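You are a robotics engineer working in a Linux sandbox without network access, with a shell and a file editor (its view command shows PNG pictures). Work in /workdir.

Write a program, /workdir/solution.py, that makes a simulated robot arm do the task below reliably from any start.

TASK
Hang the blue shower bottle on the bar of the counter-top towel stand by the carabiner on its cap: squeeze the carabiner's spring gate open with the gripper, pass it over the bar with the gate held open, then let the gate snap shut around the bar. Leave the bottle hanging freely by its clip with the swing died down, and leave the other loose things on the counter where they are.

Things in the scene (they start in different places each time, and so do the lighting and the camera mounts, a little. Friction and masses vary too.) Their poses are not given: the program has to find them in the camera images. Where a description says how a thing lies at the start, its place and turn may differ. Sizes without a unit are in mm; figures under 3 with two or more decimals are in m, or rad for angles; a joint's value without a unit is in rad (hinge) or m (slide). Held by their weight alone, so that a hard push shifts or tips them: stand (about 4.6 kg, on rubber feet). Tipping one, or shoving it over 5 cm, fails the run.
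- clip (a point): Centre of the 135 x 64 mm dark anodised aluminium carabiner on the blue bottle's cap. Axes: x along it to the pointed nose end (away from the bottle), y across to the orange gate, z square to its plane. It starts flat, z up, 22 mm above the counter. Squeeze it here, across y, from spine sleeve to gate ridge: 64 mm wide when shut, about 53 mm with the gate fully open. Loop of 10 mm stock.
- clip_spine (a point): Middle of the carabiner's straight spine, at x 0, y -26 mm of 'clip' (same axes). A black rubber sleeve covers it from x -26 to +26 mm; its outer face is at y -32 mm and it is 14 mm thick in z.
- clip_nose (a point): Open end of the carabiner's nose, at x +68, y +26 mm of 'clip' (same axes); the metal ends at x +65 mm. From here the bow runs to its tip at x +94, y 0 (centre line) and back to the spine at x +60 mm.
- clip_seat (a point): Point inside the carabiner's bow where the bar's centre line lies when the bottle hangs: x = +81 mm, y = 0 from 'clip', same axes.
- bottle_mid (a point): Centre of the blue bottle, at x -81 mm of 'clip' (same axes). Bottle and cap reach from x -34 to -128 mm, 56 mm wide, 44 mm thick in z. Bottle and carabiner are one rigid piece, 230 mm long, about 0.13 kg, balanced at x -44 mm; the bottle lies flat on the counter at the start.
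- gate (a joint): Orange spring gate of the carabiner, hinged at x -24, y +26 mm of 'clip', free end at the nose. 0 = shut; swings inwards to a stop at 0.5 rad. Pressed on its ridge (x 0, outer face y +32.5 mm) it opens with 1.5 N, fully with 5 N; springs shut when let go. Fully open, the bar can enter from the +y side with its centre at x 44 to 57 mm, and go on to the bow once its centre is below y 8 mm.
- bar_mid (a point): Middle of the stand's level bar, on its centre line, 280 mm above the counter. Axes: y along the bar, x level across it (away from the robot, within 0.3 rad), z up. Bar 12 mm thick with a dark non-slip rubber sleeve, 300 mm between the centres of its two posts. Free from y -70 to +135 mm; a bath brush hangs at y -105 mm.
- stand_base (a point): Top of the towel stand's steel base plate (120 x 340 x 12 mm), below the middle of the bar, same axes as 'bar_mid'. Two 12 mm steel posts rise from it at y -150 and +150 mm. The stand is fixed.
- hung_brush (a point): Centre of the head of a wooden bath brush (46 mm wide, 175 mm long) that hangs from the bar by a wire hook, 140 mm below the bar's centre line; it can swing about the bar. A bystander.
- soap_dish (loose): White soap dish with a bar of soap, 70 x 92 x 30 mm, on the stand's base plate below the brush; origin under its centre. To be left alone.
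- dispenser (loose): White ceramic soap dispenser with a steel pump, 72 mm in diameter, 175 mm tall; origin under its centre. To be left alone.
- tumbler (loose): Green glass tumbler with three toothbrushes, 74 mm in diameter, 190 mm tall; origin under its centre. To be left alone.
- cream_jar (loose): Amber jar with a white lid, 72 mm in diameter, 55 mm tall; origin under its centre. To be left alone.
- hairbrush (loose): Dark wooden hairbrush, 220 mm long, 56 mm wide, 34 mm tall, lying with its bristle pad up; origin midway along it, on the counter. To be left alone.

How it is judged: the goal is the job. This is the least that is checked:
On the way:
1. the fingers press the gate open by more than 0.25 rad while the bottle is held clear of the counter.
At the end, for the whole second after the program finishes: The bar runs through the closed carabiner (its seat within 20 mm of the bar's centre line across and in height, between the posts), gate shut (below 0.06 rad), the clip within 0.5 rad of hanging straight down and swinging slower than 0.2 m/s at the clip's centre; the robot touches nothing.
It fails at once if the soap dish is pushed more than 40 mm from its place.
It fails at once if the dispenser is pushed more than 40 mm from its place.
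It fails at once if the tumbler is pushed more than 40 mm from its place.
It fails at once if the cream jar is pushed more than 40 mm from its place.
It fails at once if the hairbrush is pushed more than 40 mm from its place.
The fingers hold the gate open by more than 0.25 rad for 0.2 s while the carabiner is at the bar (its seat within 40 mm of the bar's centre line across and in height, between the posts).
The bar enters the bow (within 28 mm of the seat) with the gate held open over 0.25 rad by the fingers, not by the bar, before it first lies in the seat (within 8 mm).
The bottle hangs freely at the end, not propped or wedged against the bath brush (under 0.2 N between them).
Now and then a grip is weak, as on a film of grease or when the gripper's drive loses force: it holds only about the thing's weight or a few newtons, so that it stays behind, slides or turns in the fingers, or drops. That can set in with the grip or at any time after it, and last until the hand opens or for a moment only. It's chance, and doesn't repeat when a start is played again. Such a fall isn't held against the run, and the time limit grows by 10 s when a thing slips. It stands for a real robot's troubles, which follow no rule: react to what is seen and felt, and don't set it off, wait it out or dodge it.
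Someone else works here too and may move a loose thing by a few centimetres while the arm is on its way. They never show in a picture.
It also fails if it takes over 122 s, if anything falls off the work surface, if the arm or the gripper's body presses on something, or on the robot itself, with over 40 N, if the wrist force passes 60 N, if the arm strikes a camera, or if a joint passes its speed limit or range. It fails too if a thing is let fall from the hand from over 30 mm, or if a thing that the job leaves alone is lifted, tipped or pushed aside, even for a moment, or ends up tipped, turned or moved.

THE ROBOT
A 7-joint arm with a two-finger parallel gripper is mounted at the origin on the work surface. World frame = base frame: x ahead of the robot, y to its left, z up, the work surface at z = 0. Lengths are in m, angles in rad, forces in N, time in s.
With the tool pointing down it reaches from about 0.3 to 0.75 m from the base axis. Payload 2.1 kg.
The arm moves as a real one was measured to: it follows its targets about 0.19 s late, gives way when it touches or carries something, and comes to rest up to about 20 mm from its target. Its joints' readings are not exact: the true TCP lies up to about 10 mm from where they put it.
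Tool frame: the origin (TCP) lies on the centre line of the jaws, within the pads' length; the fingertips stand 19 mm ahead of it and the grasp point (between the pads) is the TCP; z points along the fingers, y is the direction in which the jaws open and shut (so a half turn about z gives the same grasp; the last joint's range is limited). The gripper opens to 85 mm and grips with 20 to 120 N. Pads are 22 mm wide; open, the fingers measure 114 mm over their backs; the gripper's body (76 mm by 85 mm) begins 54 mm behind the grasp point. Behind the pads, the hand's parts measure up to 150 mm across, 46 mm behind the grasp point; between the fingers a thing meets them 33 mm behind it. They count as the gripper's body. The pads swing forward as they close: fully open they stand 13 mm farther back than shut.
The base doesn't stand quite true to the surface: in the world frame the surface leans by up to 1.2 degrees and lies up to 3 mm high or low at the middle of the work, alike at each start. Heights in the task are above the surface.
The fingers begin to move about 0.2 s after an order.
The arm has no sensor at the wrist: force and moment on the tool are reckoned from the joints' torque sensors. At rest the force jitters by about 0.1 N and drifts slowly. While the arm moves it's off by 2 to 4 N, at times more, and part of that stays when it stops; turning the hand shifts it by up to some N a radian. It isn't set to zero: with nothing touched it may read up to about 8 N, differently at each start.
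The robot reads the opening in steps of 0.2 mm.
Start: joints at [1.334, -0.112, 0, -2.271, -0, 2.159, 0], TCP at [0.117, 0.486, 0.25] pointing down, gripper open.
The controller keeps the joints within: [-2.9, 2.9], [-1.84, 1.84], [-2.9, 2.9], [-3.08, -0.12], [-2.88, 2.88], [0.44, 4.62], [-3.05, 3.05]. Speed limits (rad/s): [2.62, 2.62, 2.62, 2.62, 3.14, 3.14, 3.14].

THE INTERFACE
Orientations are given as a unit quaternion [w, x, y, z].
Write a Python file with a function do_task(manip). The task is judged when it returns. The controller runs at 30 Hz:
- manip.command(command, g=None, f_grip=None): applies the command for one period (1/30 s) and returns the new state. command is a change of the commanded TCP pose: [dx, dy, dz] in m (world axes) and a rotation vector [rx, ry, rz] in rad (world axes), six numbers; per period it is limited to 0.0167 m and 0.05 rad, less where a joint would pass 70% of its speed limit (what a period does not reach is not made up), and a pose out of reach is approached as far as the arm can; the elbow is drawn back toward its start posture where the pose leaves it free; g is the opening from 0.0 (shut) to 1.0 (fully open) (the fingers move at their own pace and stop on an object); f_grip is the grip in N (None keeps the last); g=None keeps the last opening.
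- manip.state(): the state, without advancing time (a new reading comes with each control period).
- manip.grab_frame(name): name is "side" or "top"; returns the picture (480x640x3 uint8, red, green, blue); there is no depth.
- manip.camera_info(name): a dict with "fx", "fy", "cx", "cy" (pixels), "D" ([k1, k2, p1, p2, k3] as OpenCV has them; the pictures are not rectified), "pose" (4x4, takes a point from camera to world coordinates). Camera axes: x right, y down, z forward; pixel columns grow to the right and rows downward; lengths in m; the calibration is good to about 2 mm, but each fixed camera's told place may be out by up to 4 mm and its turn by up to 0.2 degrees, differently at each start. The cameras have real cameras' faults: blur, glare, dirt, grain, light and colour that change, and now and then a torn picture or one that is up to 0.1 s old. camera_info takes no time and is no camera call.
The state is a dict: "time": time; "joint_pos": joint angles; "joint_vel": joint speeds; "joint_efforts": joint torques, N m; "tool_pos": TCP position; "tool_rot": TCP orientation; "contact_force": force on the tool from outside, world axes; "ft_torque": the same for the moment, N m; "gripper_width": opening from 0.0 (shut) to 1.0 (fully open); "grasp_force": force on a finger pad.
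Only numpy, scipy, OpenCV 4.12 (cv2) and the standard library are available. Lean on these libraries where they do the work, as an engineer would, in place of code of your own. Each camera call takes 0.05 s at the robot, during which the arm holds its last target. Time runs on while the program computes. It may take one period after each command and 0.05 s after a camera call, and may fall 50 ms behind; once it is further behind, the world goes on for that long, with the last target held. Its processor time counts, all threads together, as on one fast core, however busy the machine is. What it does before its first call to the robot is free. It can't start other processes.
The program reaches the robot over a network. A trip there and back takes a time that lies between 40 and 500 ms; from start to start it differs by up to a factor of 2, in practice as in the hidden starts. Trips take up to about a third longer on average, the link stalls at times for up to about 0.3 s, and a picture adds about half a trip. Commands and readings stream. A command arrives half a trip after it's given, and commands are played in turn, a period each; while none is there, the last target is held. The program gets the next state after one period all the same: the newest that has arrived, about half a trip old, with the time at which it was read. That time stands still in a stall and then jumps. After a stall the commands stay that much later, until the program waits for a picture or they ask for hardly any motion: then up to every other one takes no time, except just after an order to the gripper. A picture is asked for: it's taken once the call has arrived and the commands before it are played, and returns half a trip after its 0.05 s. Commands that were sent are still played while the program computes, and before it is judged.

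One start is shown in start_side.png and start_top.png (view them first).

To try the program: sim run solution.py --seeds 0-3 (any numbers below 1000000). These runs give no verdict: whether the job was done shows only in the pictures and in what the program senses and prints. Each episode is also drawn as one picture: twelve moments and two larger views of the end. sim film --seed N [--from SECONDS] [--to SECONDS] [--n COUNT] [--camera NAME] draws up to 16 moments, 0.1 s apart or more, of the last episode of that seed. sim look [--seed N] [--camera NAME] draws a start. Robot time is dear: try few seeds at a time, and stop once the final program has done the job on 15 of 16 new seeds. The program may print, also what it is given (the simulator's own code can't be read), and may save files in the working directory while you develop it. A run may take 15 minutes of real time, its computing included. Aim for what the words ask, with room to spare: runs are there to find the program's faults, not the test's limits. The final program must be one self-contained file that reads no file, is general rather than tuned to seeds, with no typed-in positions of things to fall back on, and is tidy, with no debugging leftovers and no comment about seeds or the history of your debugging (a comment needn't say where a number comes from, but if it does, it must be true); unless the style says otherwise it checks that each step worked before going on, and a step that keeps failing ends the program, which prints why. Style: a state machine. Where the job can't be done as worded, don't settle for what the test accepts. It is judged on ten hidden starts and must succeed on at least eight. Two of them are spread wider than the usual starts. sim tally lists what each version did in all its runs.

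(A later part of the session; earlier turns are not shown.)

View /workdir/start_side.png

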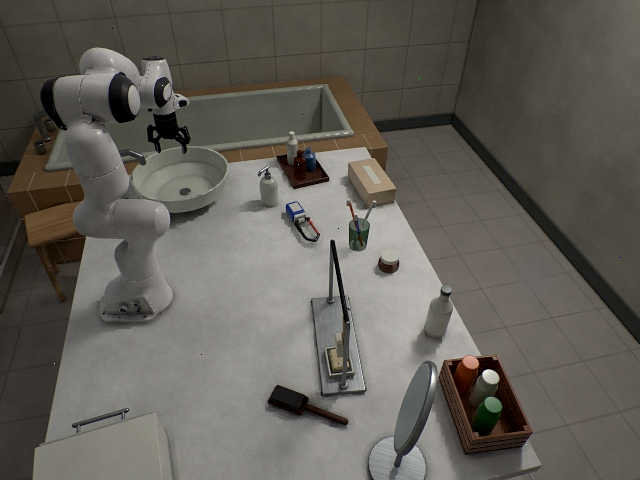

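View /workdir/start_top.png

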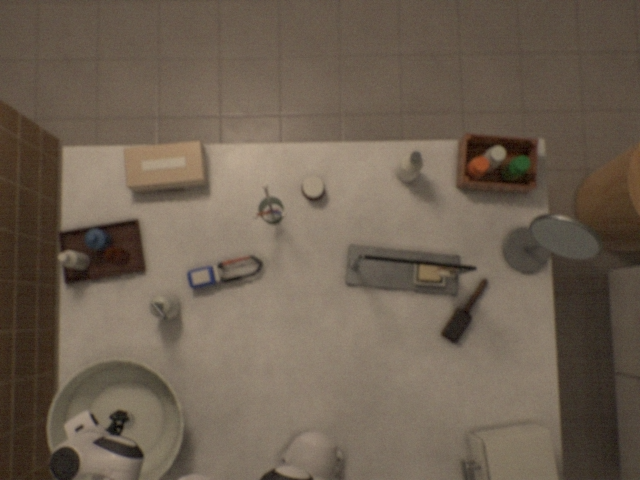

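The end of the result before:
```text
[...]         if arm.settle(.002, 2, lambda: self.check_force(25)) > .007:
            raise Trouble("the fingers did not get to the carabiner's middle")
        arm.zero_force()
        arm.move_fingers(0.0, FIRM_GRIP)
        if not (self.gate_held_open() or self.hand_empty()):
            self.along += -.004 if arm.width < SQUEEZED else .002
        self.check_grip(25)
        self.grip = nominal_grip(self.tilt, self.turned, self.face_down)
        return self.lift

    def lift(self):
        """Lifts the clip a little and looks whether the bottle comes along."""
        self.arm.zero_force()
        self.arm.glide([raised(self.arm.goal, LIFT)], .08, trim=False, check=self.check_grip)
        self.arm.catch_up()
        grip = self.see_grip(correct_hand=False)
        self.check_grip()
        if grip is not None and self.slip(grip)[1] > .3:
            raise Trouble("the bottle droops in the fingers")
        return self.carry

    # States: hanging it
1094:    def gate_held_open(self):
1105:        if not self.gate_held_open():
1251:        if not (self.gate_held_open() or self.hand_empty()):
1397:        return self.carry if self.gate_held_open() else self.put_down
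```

```bash
cd /workdir && python3 - <<'E'
s=open("/workdir/solution.py").read()
def rep(a,b,n=1):
    global s
    assert s.count(a)==n,(a,s.count(a)); s=s.replace(a,b)
rep("about level it is lowered over the bar","about level it is passed over the bar")
rep('"""The lean and the half turn of the hand that leave most room at the grasp and at the bar."""','"""The room, tilt and half turn of the grasp that leaves most room on the counter and at the bar."""')
rep('''    """A bottle on its narrow side is rolled past its balance, so that it falls flat when let go."""
''','''    """The best errand to one of the bare spots.

    A bottle on its narrow side is rolled past its balance, so that it falls flat when let go.
    """
''')
rep('''21, .007, .018),
                chain(stand, (0, -.105, .115), (0, -.105, .26), 5, .025, .025),
                chain(stand, (0, -.11, .01), (0, -.07, .01), 2, .04, .015)]
        rows += [chain(stand, (0, y, .04), (0, y, .265), 13, .007, .022) for y in (-.15, .15)]
        for foot in uprights:
            rows += [chain(pose(pos=foot), (0, 0, .04), (0, 0, .145), 4, .042, .045)]
        self.stand, self.spheres = stand, np.float32(np.vstack(rows))
''','''21, .007, .018)
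        brush = chain(stand, (0, -.105, .115), (0, -.105, .26), 5, .025, .025)
        dish = chain(stand, (0, -.11, .01), (0, -.07, .01), 2, .04, .015)
        posts = [chain(stand, (0, y, .04), (0, y, .265), 13, .007, .022) for y in (-.15, .15)]
        tall = [chain(pose(pos=foot), (0, 0, .04), (0, 0, .145), 4, .042, .045) for foot in uprights]
        self.stand, self.spheres = stand, np.float32(np.vstack([bar, brush, dish, *posts, *tall]))
''')
rep("        rows = [chain(stand, (0, -.15, BAR_HEIGHT)","        bar = chain(stand, (0, -.15, BAR_HEIGHT)")
a=s.index("HOVER, LIFT = "); b=s.index("class Job:")
s=s[:a]+'''HOVER, LIFT = .11, .07              # heights above the grasp
FIRM_GRIP, LIGHT_GRIP = 60, 20      # N
GATE_HELD_OPEN = (.047, .0565)      # openings of the fingers
BODY_HELD = (.036, .064)
EMPTY_HAND = .006
TIGHT = .55                         # with less room than this, moving the bottle aside is considered
MAX_FAILURES = 4                    # of one state
LAST_LOOK_TIME = 115                # s


'''+s[b:]
rep('''        self.arm.glide([raised(self.arm.goal, LIFT)], .08, trim=False, check=self.check_grip)
''','''        self.arm.glide([raised(self.arm.goal, LIFT)], .08, trim=False, check=lambda: self.check_grip(22))
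''')
rep('''        grip = self.see_grip(correct_hand=False)
        self.check_grip()
''','''        grip = self.see_grip(correct_hand=False)
        self.check_grip(22)
''')
a=s.index("    def clasp_body(self):"); b=s.index("    def feel_counter(self):"); blk=s[a:b]; s=s[:a]+s[b:]
rep("    # States: recovering\n","    # States: moving a badly lying bottle\n\n"+blk+"    # States: recovering\n")
open("/workdir/solution.py","w").write(s)
for i,l in enumerate(s.split("\n"),1):
    if len(l)>110: print(i,len(l),l)
E
python3 -c "import solution" && md5sum solution.py && sim run solution.py --seeds 300-303
```

```text
ac77fe26070e260205992b9cd171ff43  solution.py
seed 300: ran (63.03 s, 4.17 s of it while the program computed)
  peaks (forces smoothed over 0.04 s; joint_speed as a share of its limit): {'wrist_N': 15.6, 'joint_speed': 0.27}; upsets: ['bottle was moved 15 mm at 8.3 s']
  printed:
    The bottle hangs still on the bar.
seed 301: ran (59.68 s, 5.09 s of it while the program computed)
  peaks (forces smoothed over 0.04 s; joint_speed as a share of its limit): {'wrist_N': 9.54, 'joint_speed': 0.29}; upsets: ['bottle was moved 23 mm at 6.8 s']
  printed:
    The bottle hangs still on the bar.
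seed 302: ran (55.06 s, 3.77 s of it while the program computed)
  peaks (forces smoothed over 0.04 s; joint_speed as a share of its limit): {'wrist_N': 8.23, 'joint_speed': 0.41}; upsets: ['bottle was moved 35 mm at 6.1 s']
  printed:
    The bottle hangs still on the bar.
seed 303: ran (60.63 s, 4.05 s of it while the program computed)
  peaks (forces smoothed over 0.04 s; joint_speed as a share of its limit): {'wrist_N': 13.87, 'joint_speed': 0.44}
  printed:
    The bottle hangs still on the bar.
seed 300 drawn, picture: /workdir/pics/film_138_300.png
seed 301 drawn, picture: /workdir/pics/film_138_301.png
seed 302 drawn, picture: /workdir/pics/film_138_302.png
seed 303 drawn, picture: /workdir/pics/film_138_303.png
4 run
```

```bash
cd /workdir && sim run solution.py --seeds 304-307 && cat > ends.py <<'E'
import cv2,glob,os,sys,numpy as np
t=[]
for s in range(int(sys.argv[1]),int(sys.argv[2])+1):
    im=cv2.imread(max(glob.glob(f"pics/film_*_{s}.png"),key=os.path.getmtime))[675:]
    side=cv2.resize(im[130:350,790:980],None,fx=2.5,fy=2.5,interpolation=cv2.INTER_CUBIC); top=cv2.resize(im[130:350,130:490],(475,290))
    x=np.vstack([side,top]); x=np.uint8((x/x.max())**.8*255); cv2.putText(x,str(s),(5,20),0,.7,(0,0,255),2); t.append(x)
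cv2.imwrite("pics/z.png",np.vstack([np.hstack(t[i:i+4]) for i in range(0,len(t),4)]))
E
python3 ends.py 300 307
```

View /workdir/pics/z.png

```text
seed 304: ran (60.05 s, 5.12 s of it while the program computed)
  peaks (forces smoothed over 0.04 s; joint_speed as a share of its limit): {'wrist_N': 14.15, 'joint_speed': 0.26}
  printed:
    The bottle hangs still on the bar.
seed 305: ran (58.2 s, 3.97 s of it while the program computed)
  peaks (forces smoothed over 0.04 s; joint_speed as a share of its limit): {'wrist_N': 15.69, 'joint_speed': 0.33}; upsets: ['bottle was moved 32 mm at 6.1 s']
  printed:
    The bottle hangs still on the bar.
seed 306: ran (53.38 s, 4.19 s of it while the program computed)
  peaks (forces smoothed over 0.04 s; joint_speed as a share of its limit): {'wrist_N': 14.26, 'joint_speed': 0.4}; upsets: ['bottle was moved 31 mm at 4.8 s']
  printed:
    The bottle hangs still on the bar.
seed 307: ran (57.63 s, 4.15 s of it while the program computed)
  peaks (forces smoothed over 0.04 s; joint_speed as a share of its limit): {'wrist_N': 12.24, 'joint_speed': 0.43}
  printed:
    The bottle hangs still on the bar.
seed 304 drawn, picture: /workdir/pics/film_142_304.png
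seed 305 drawn, picture: /workdir/pics/film_142_305.png
seed 306 drawn, picture: /workdir/pics/film_142_306.png
seed 307 drawn, picture: /workdir/pics/film_142_307.png
4 run
```

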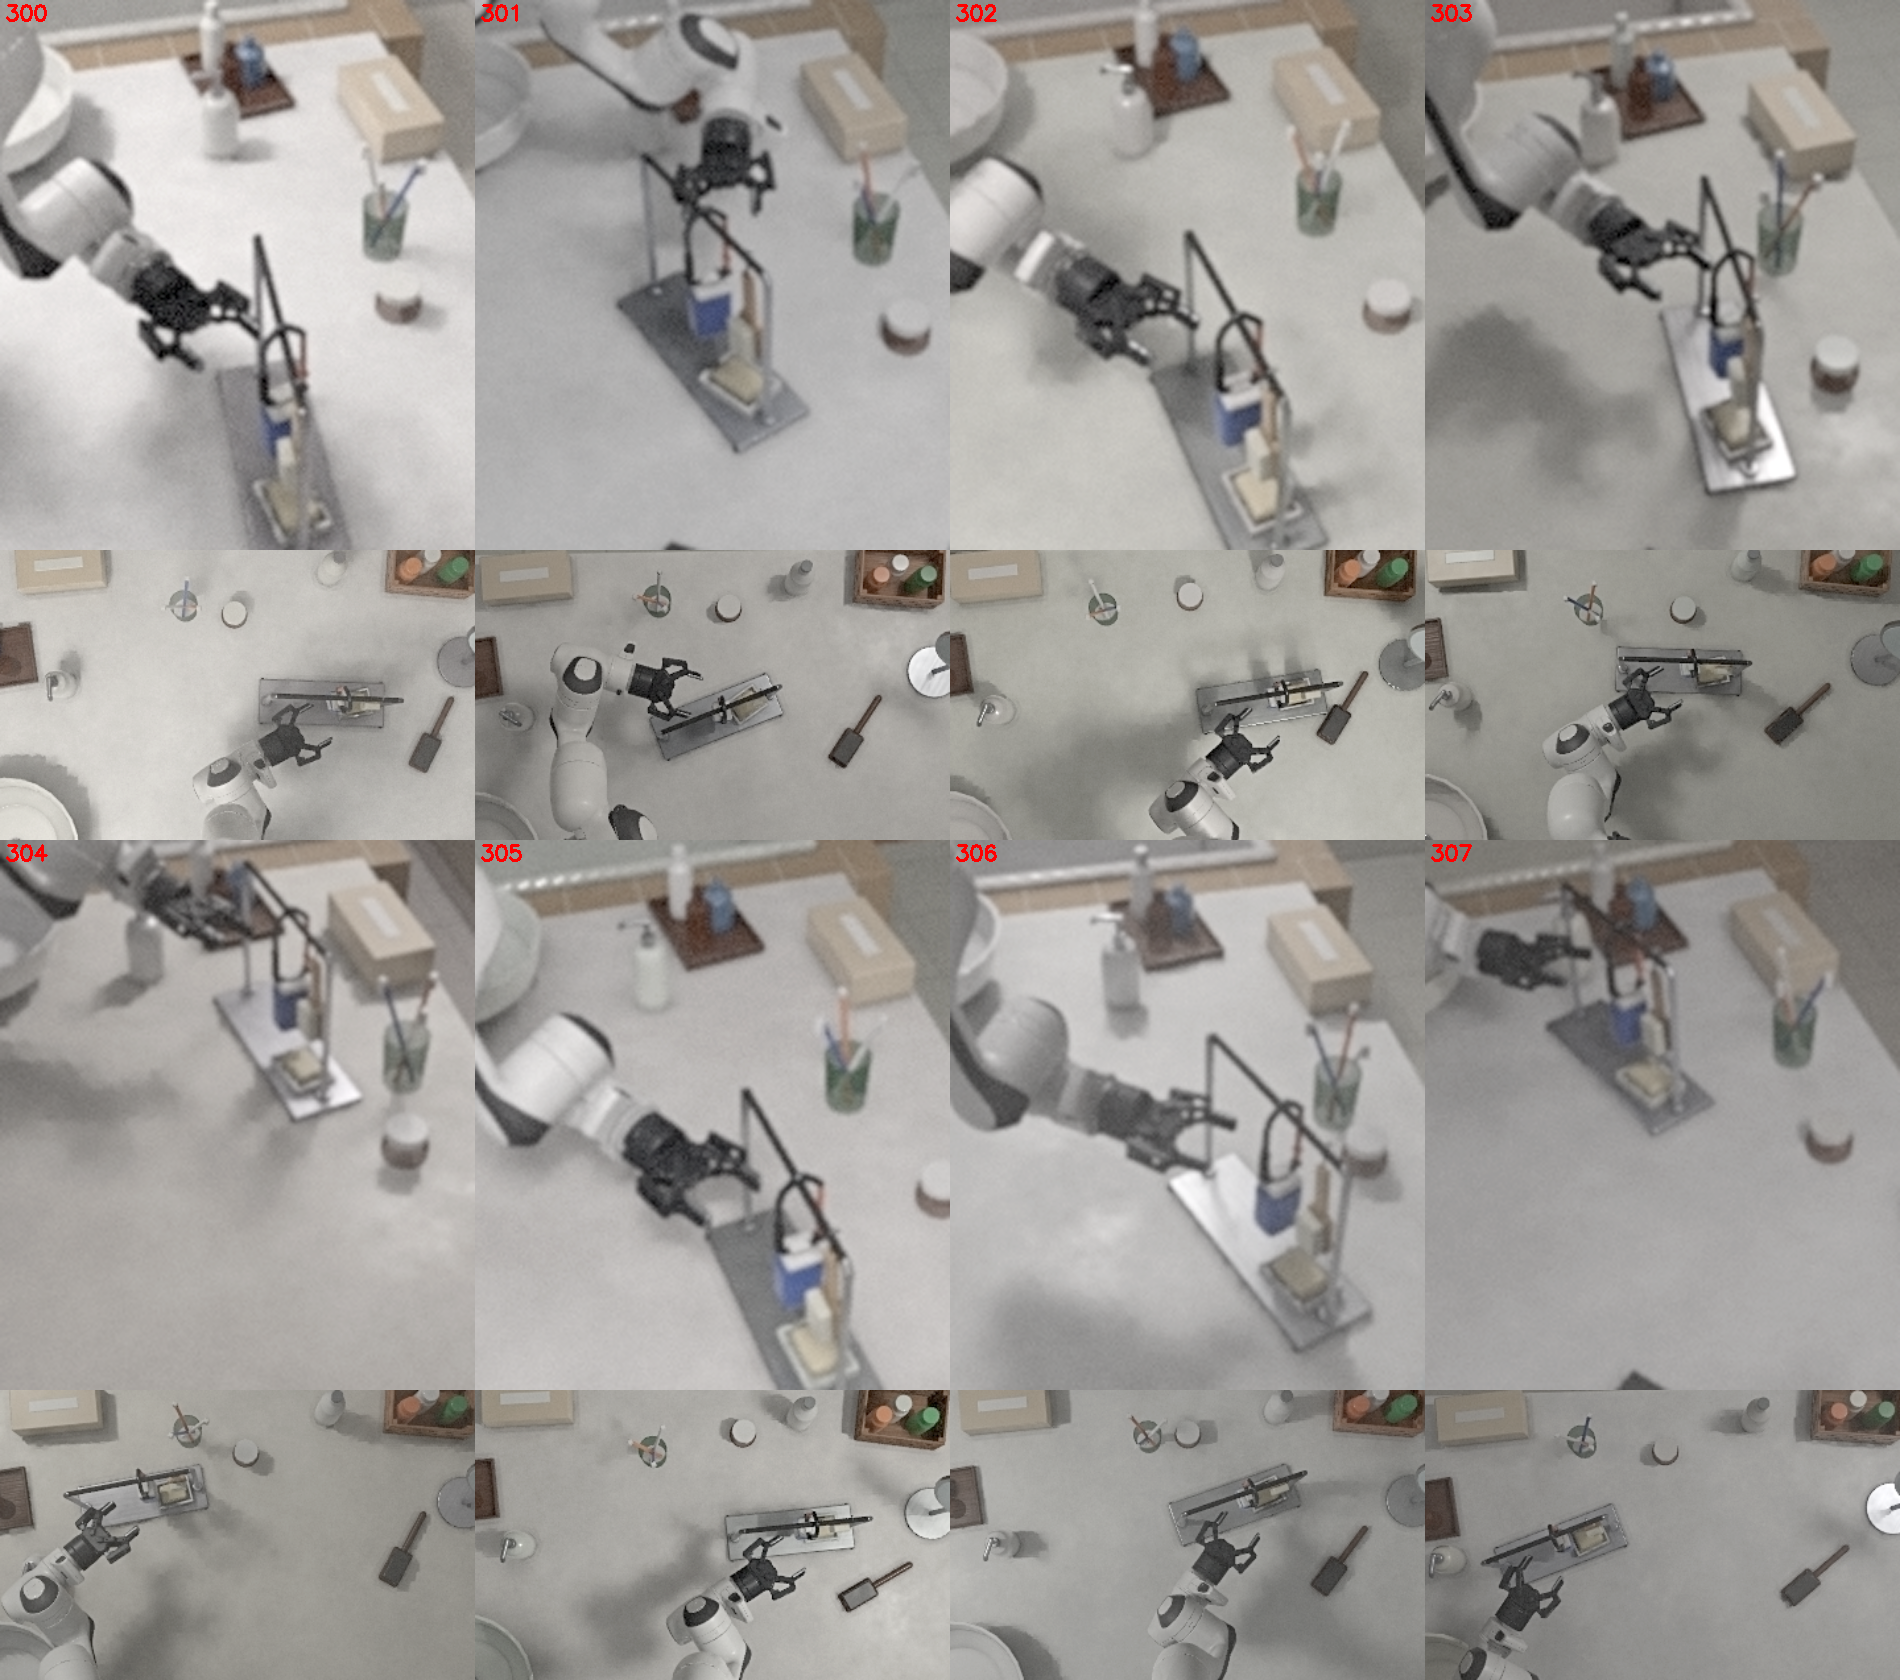

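```bash
cd /workdir && sim run solution.py --seeds 308-311 | grep -v drawn; sim run solution.py --seeds 312-315 | grep -v drawn; python3 ends.py 308 315; sim tally | tail -2; md5sum solution.py
```

View /workdir/pics/z.png

```text
seed 308: ran (63.1 s, 4.54 s of it while the program computed)
  peaks (forces smoothed over 0.04 s; joint_speed as a share of its limit): {'wrist_N': 13.94, 'joint_speed': 0.43}; upsets: ['bottle was moved 21 mm at 6.9 s']
  printed:
    The bottle hangs still on the bar.
seed 309: ran (56.26 s, 4.42 s of it while the program computed)
  peaks (forces smoothed over 0.04 s; joint_speed as a share of its limit): {'wrist_N': 9.98, 'joint_speed': 0.39}
  printed:
    The bottle hangs still on the bar.
seed 310: ran (56.9 s, 3.67 s of it while the program computed)
  peaks (forces smoothed over 0.04 s; joint_speed as a share of its limit): {'wrist_N': 11.93, 'joint_speed': 0.32}
  printed:
    The bottle hangs still on the bar.
seed 311: ran (56.75 s, 4.09 s of it while the program computed)
  peaks (forces smoothed over 0.04 s; joint_speed as a share of its limit): {'wrist_N': 12.63, 'joint_speed': 0.42}
  printed:
    The bottle hangs still on the bar.
4 run
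seed 312: ran (61.23 s, 4.54 s of it while the program computed)
  peaks (forces smoothed over 0.04 s; joint_speed as a share of its limit): {'wrist_N': 13.64, 'joint_speed': 0.4}; upsets: ['bottle was moved 31 mm at 8.4 s']
  printed:
    The bottle hangs still on the bar.
seed 313: ran (56.06 s, 4.33 s of it while the program computed)
  peaks (forces smoothed over 0.04 s; joint_speed as a share of its limit): {'wrist_N': 12.23, 'joint_speed': 0.41}; upsets: ['bottle was moved 16 mm at 5.6 s']
  printed:
    The bottle hangs still on the bar.
seed 314: ran (54.32 s, 4.47 s of it while the program computed)
  peaks (forces smoothed over 0.04 s; joint_speed as a share of its limit): {'wrist_N': 15.71, 'joint_speed': 0.31}; upsets: ['bottle was moved 18 mm at 6.0 s']
  printed:
    The bottle hangs still on the bar.
seed 315: ran (66.62 s, 3.97 s of it while the program computed)
  peaks (forces smoothed over 0.04 s; joint_speed as a share of its limit): {'wrist_N': 13.79, 'joint_speed': 0.3}
  printed:
    The bottle hangs still on the bar.
4 run
version 20, run.py: 3 runs, on seeds 0,6,241; peak wrist force 16 N, highest fall 129 mm, largest shift of a thing to be left alone 6 mm
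version 21, solution.py as it stands: 16 runs, on seeds 300-315; peak wrist force 16 N, highest fall 4 mm, largest shift of a thing to be left alone 0 mm
ac77fe26070e260205992b9cd171ff43  solution.py
```

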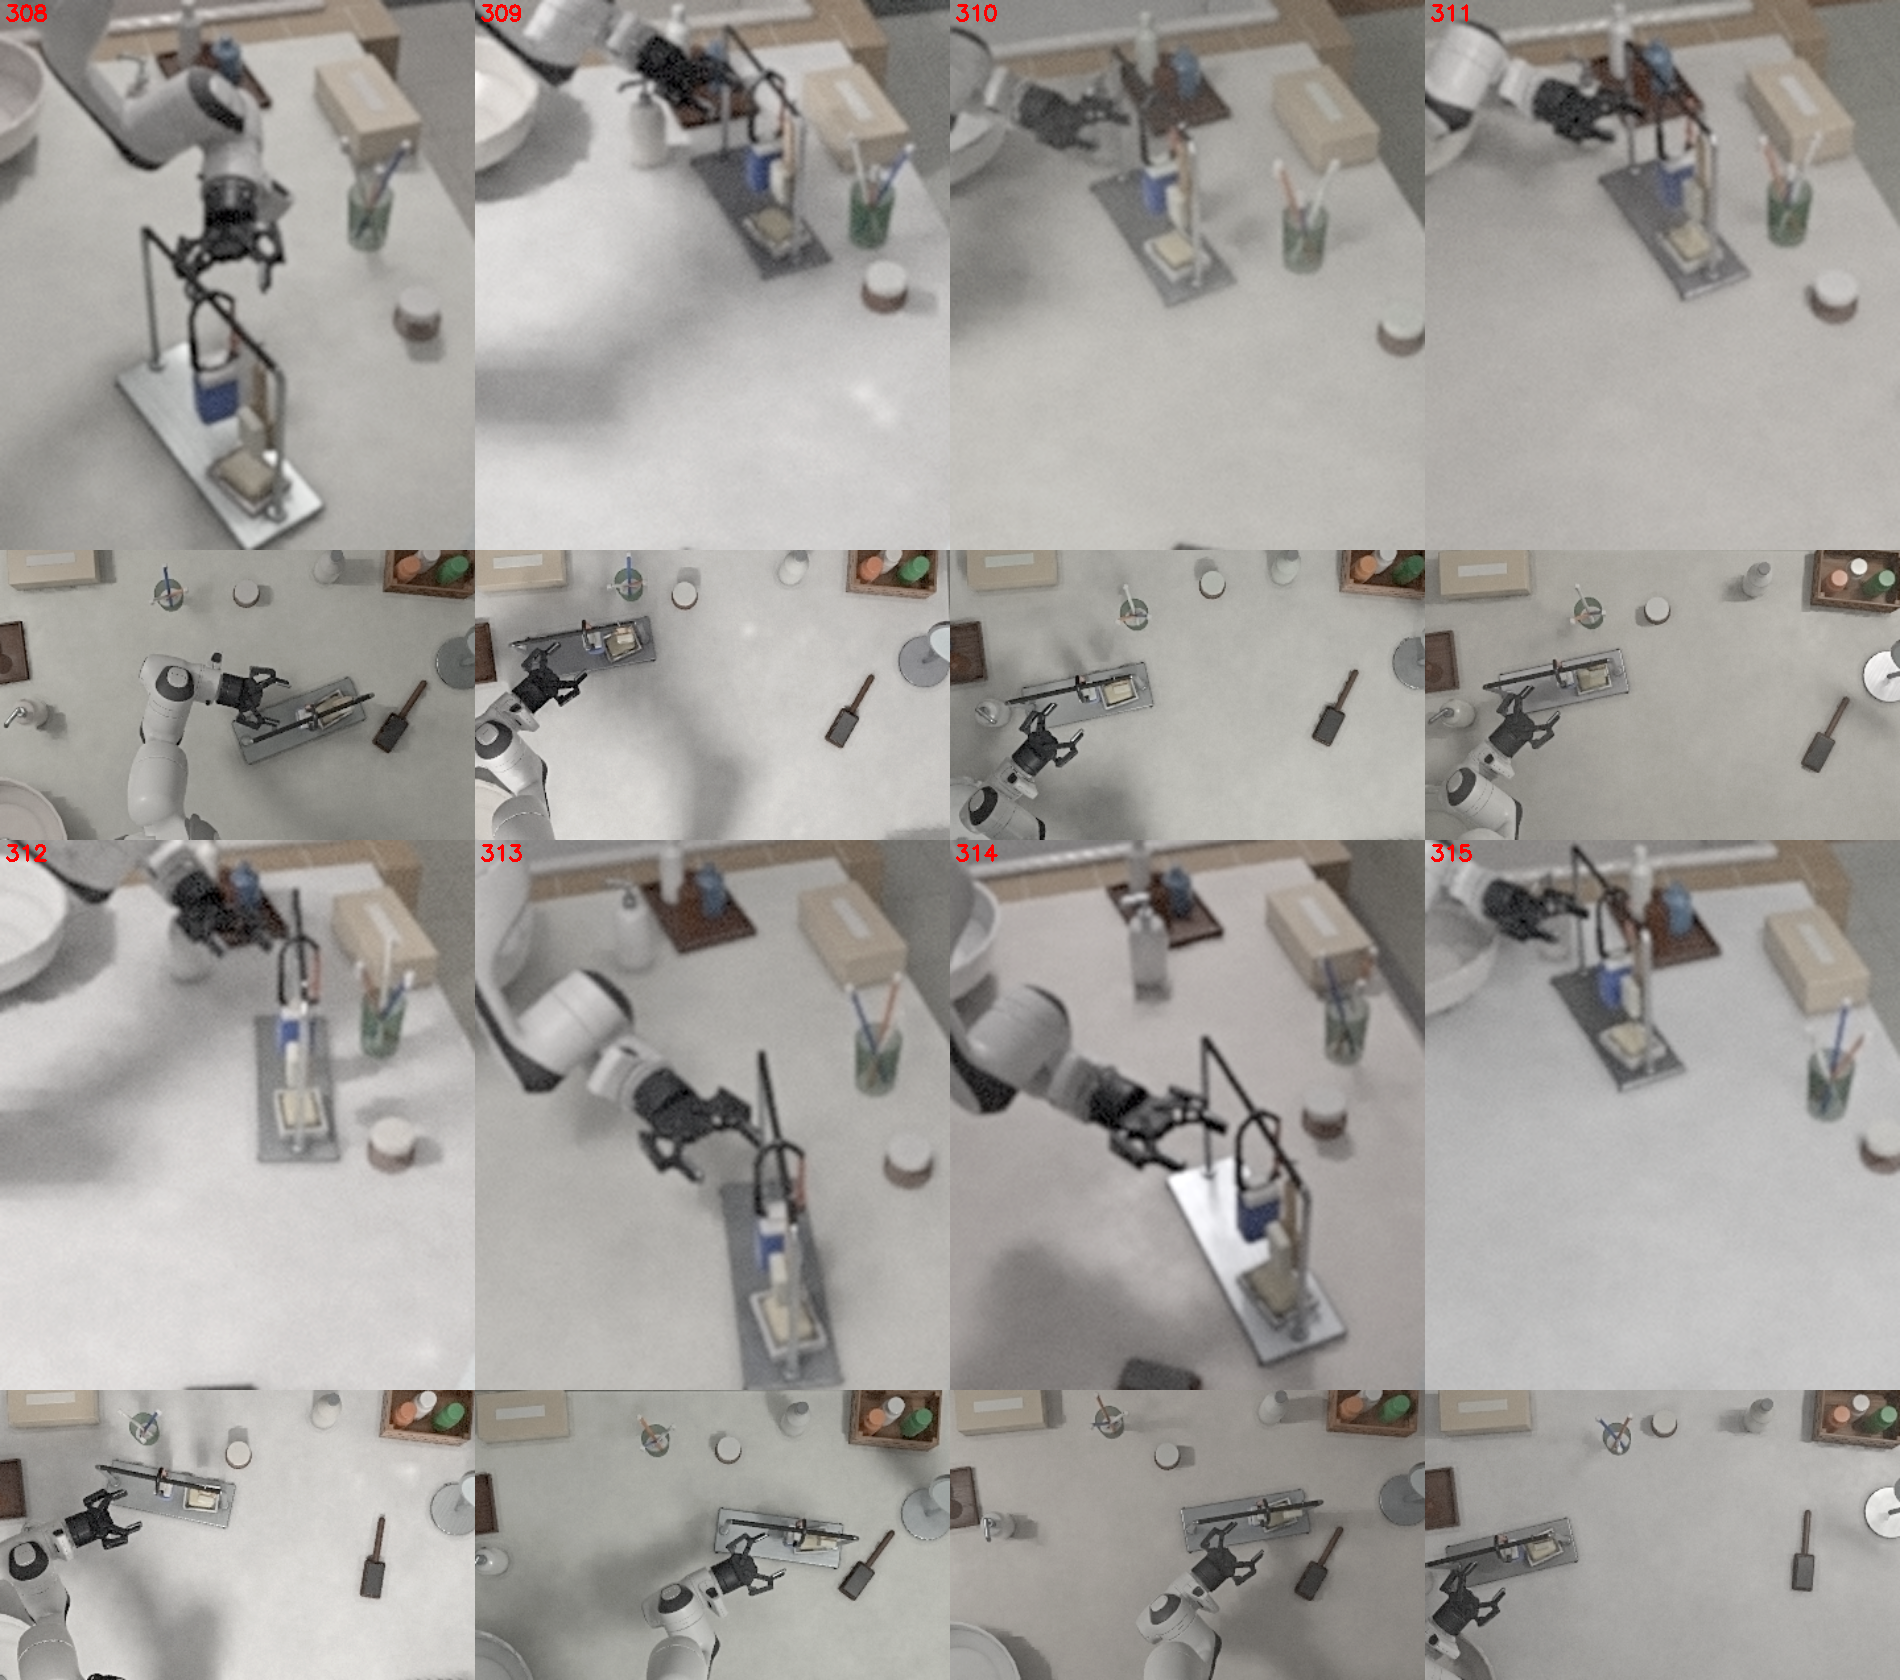

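```bash
cd /workdir && sim tally | tail -14
```

```text
versions 1-9: 104 runs
version 10, run.py: 3 runs, on seeds 0-1,3; peak wrist force 14 N, highest fall 34 mm, largest shift of a thing to be left alone 0 mm
version 11, run.py: 1 runs, on seeds 0; peak wrist force 10 N, highest fall 17 mm, largest shift of a thing to be left alone 0 mm
version 12, run.py: 2 runs, on seeds 0,3; peak wrist force 14 N, highest fall 51 mm, largest shift of a thing to be left alone 0 mm
version 13, run.py: 3 runs, on seeds 2-3,6; peak wrist force 15 N, highest fall 190 mm, largest shift of a thing to be left alone 22 mm
version 14, run.py: 3 runs, on seeds 2-3,6; peak wrist force 15 N, highest fall 173 mm, largest shift of a thing to be left alone 17 mm
version 15, run.py: 2 runs, on seeds 3,15; peak wrist force 16 N, highest fall 190 mm, largest shift of a thing to be left alone 40 mm
version 16, solution.py: 4 runs, on seeds 100-103; peak wrist force 15 N, highest fall 3 mm, largest shift of a thing to be left alone 0 mm
version 17, run.py: 4 runs, on seeds 103,219,225,227; peak wrist force 16 N, highest fall 2 mm, largest shift of a thing to be left alone 0 mm
version 18, run.py: 3 runs, on seeds 207,241,258; peak wrist force 15 N, highest fall 5 mm, largest shift of a thing to be left alone 0 mm
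version 19, run.py: 2 runs, on seeds 3,6; peak wrist force 21 N, highest fall 208 mm, largest shift of a thing to be left alone 17 mm
version 20, run.py: 3 runs, on seeds 0,6,241; peak wrist force 16 N, highest fall 129 mm, largest shift of a thing to be left alone 6 mm
version 21, solution.py as it stands: 16 runs, on seeds 300-315; peak wrist force 16 N, highest fall 4 mm, largest shift of a thing to be left alone 0 mm
```

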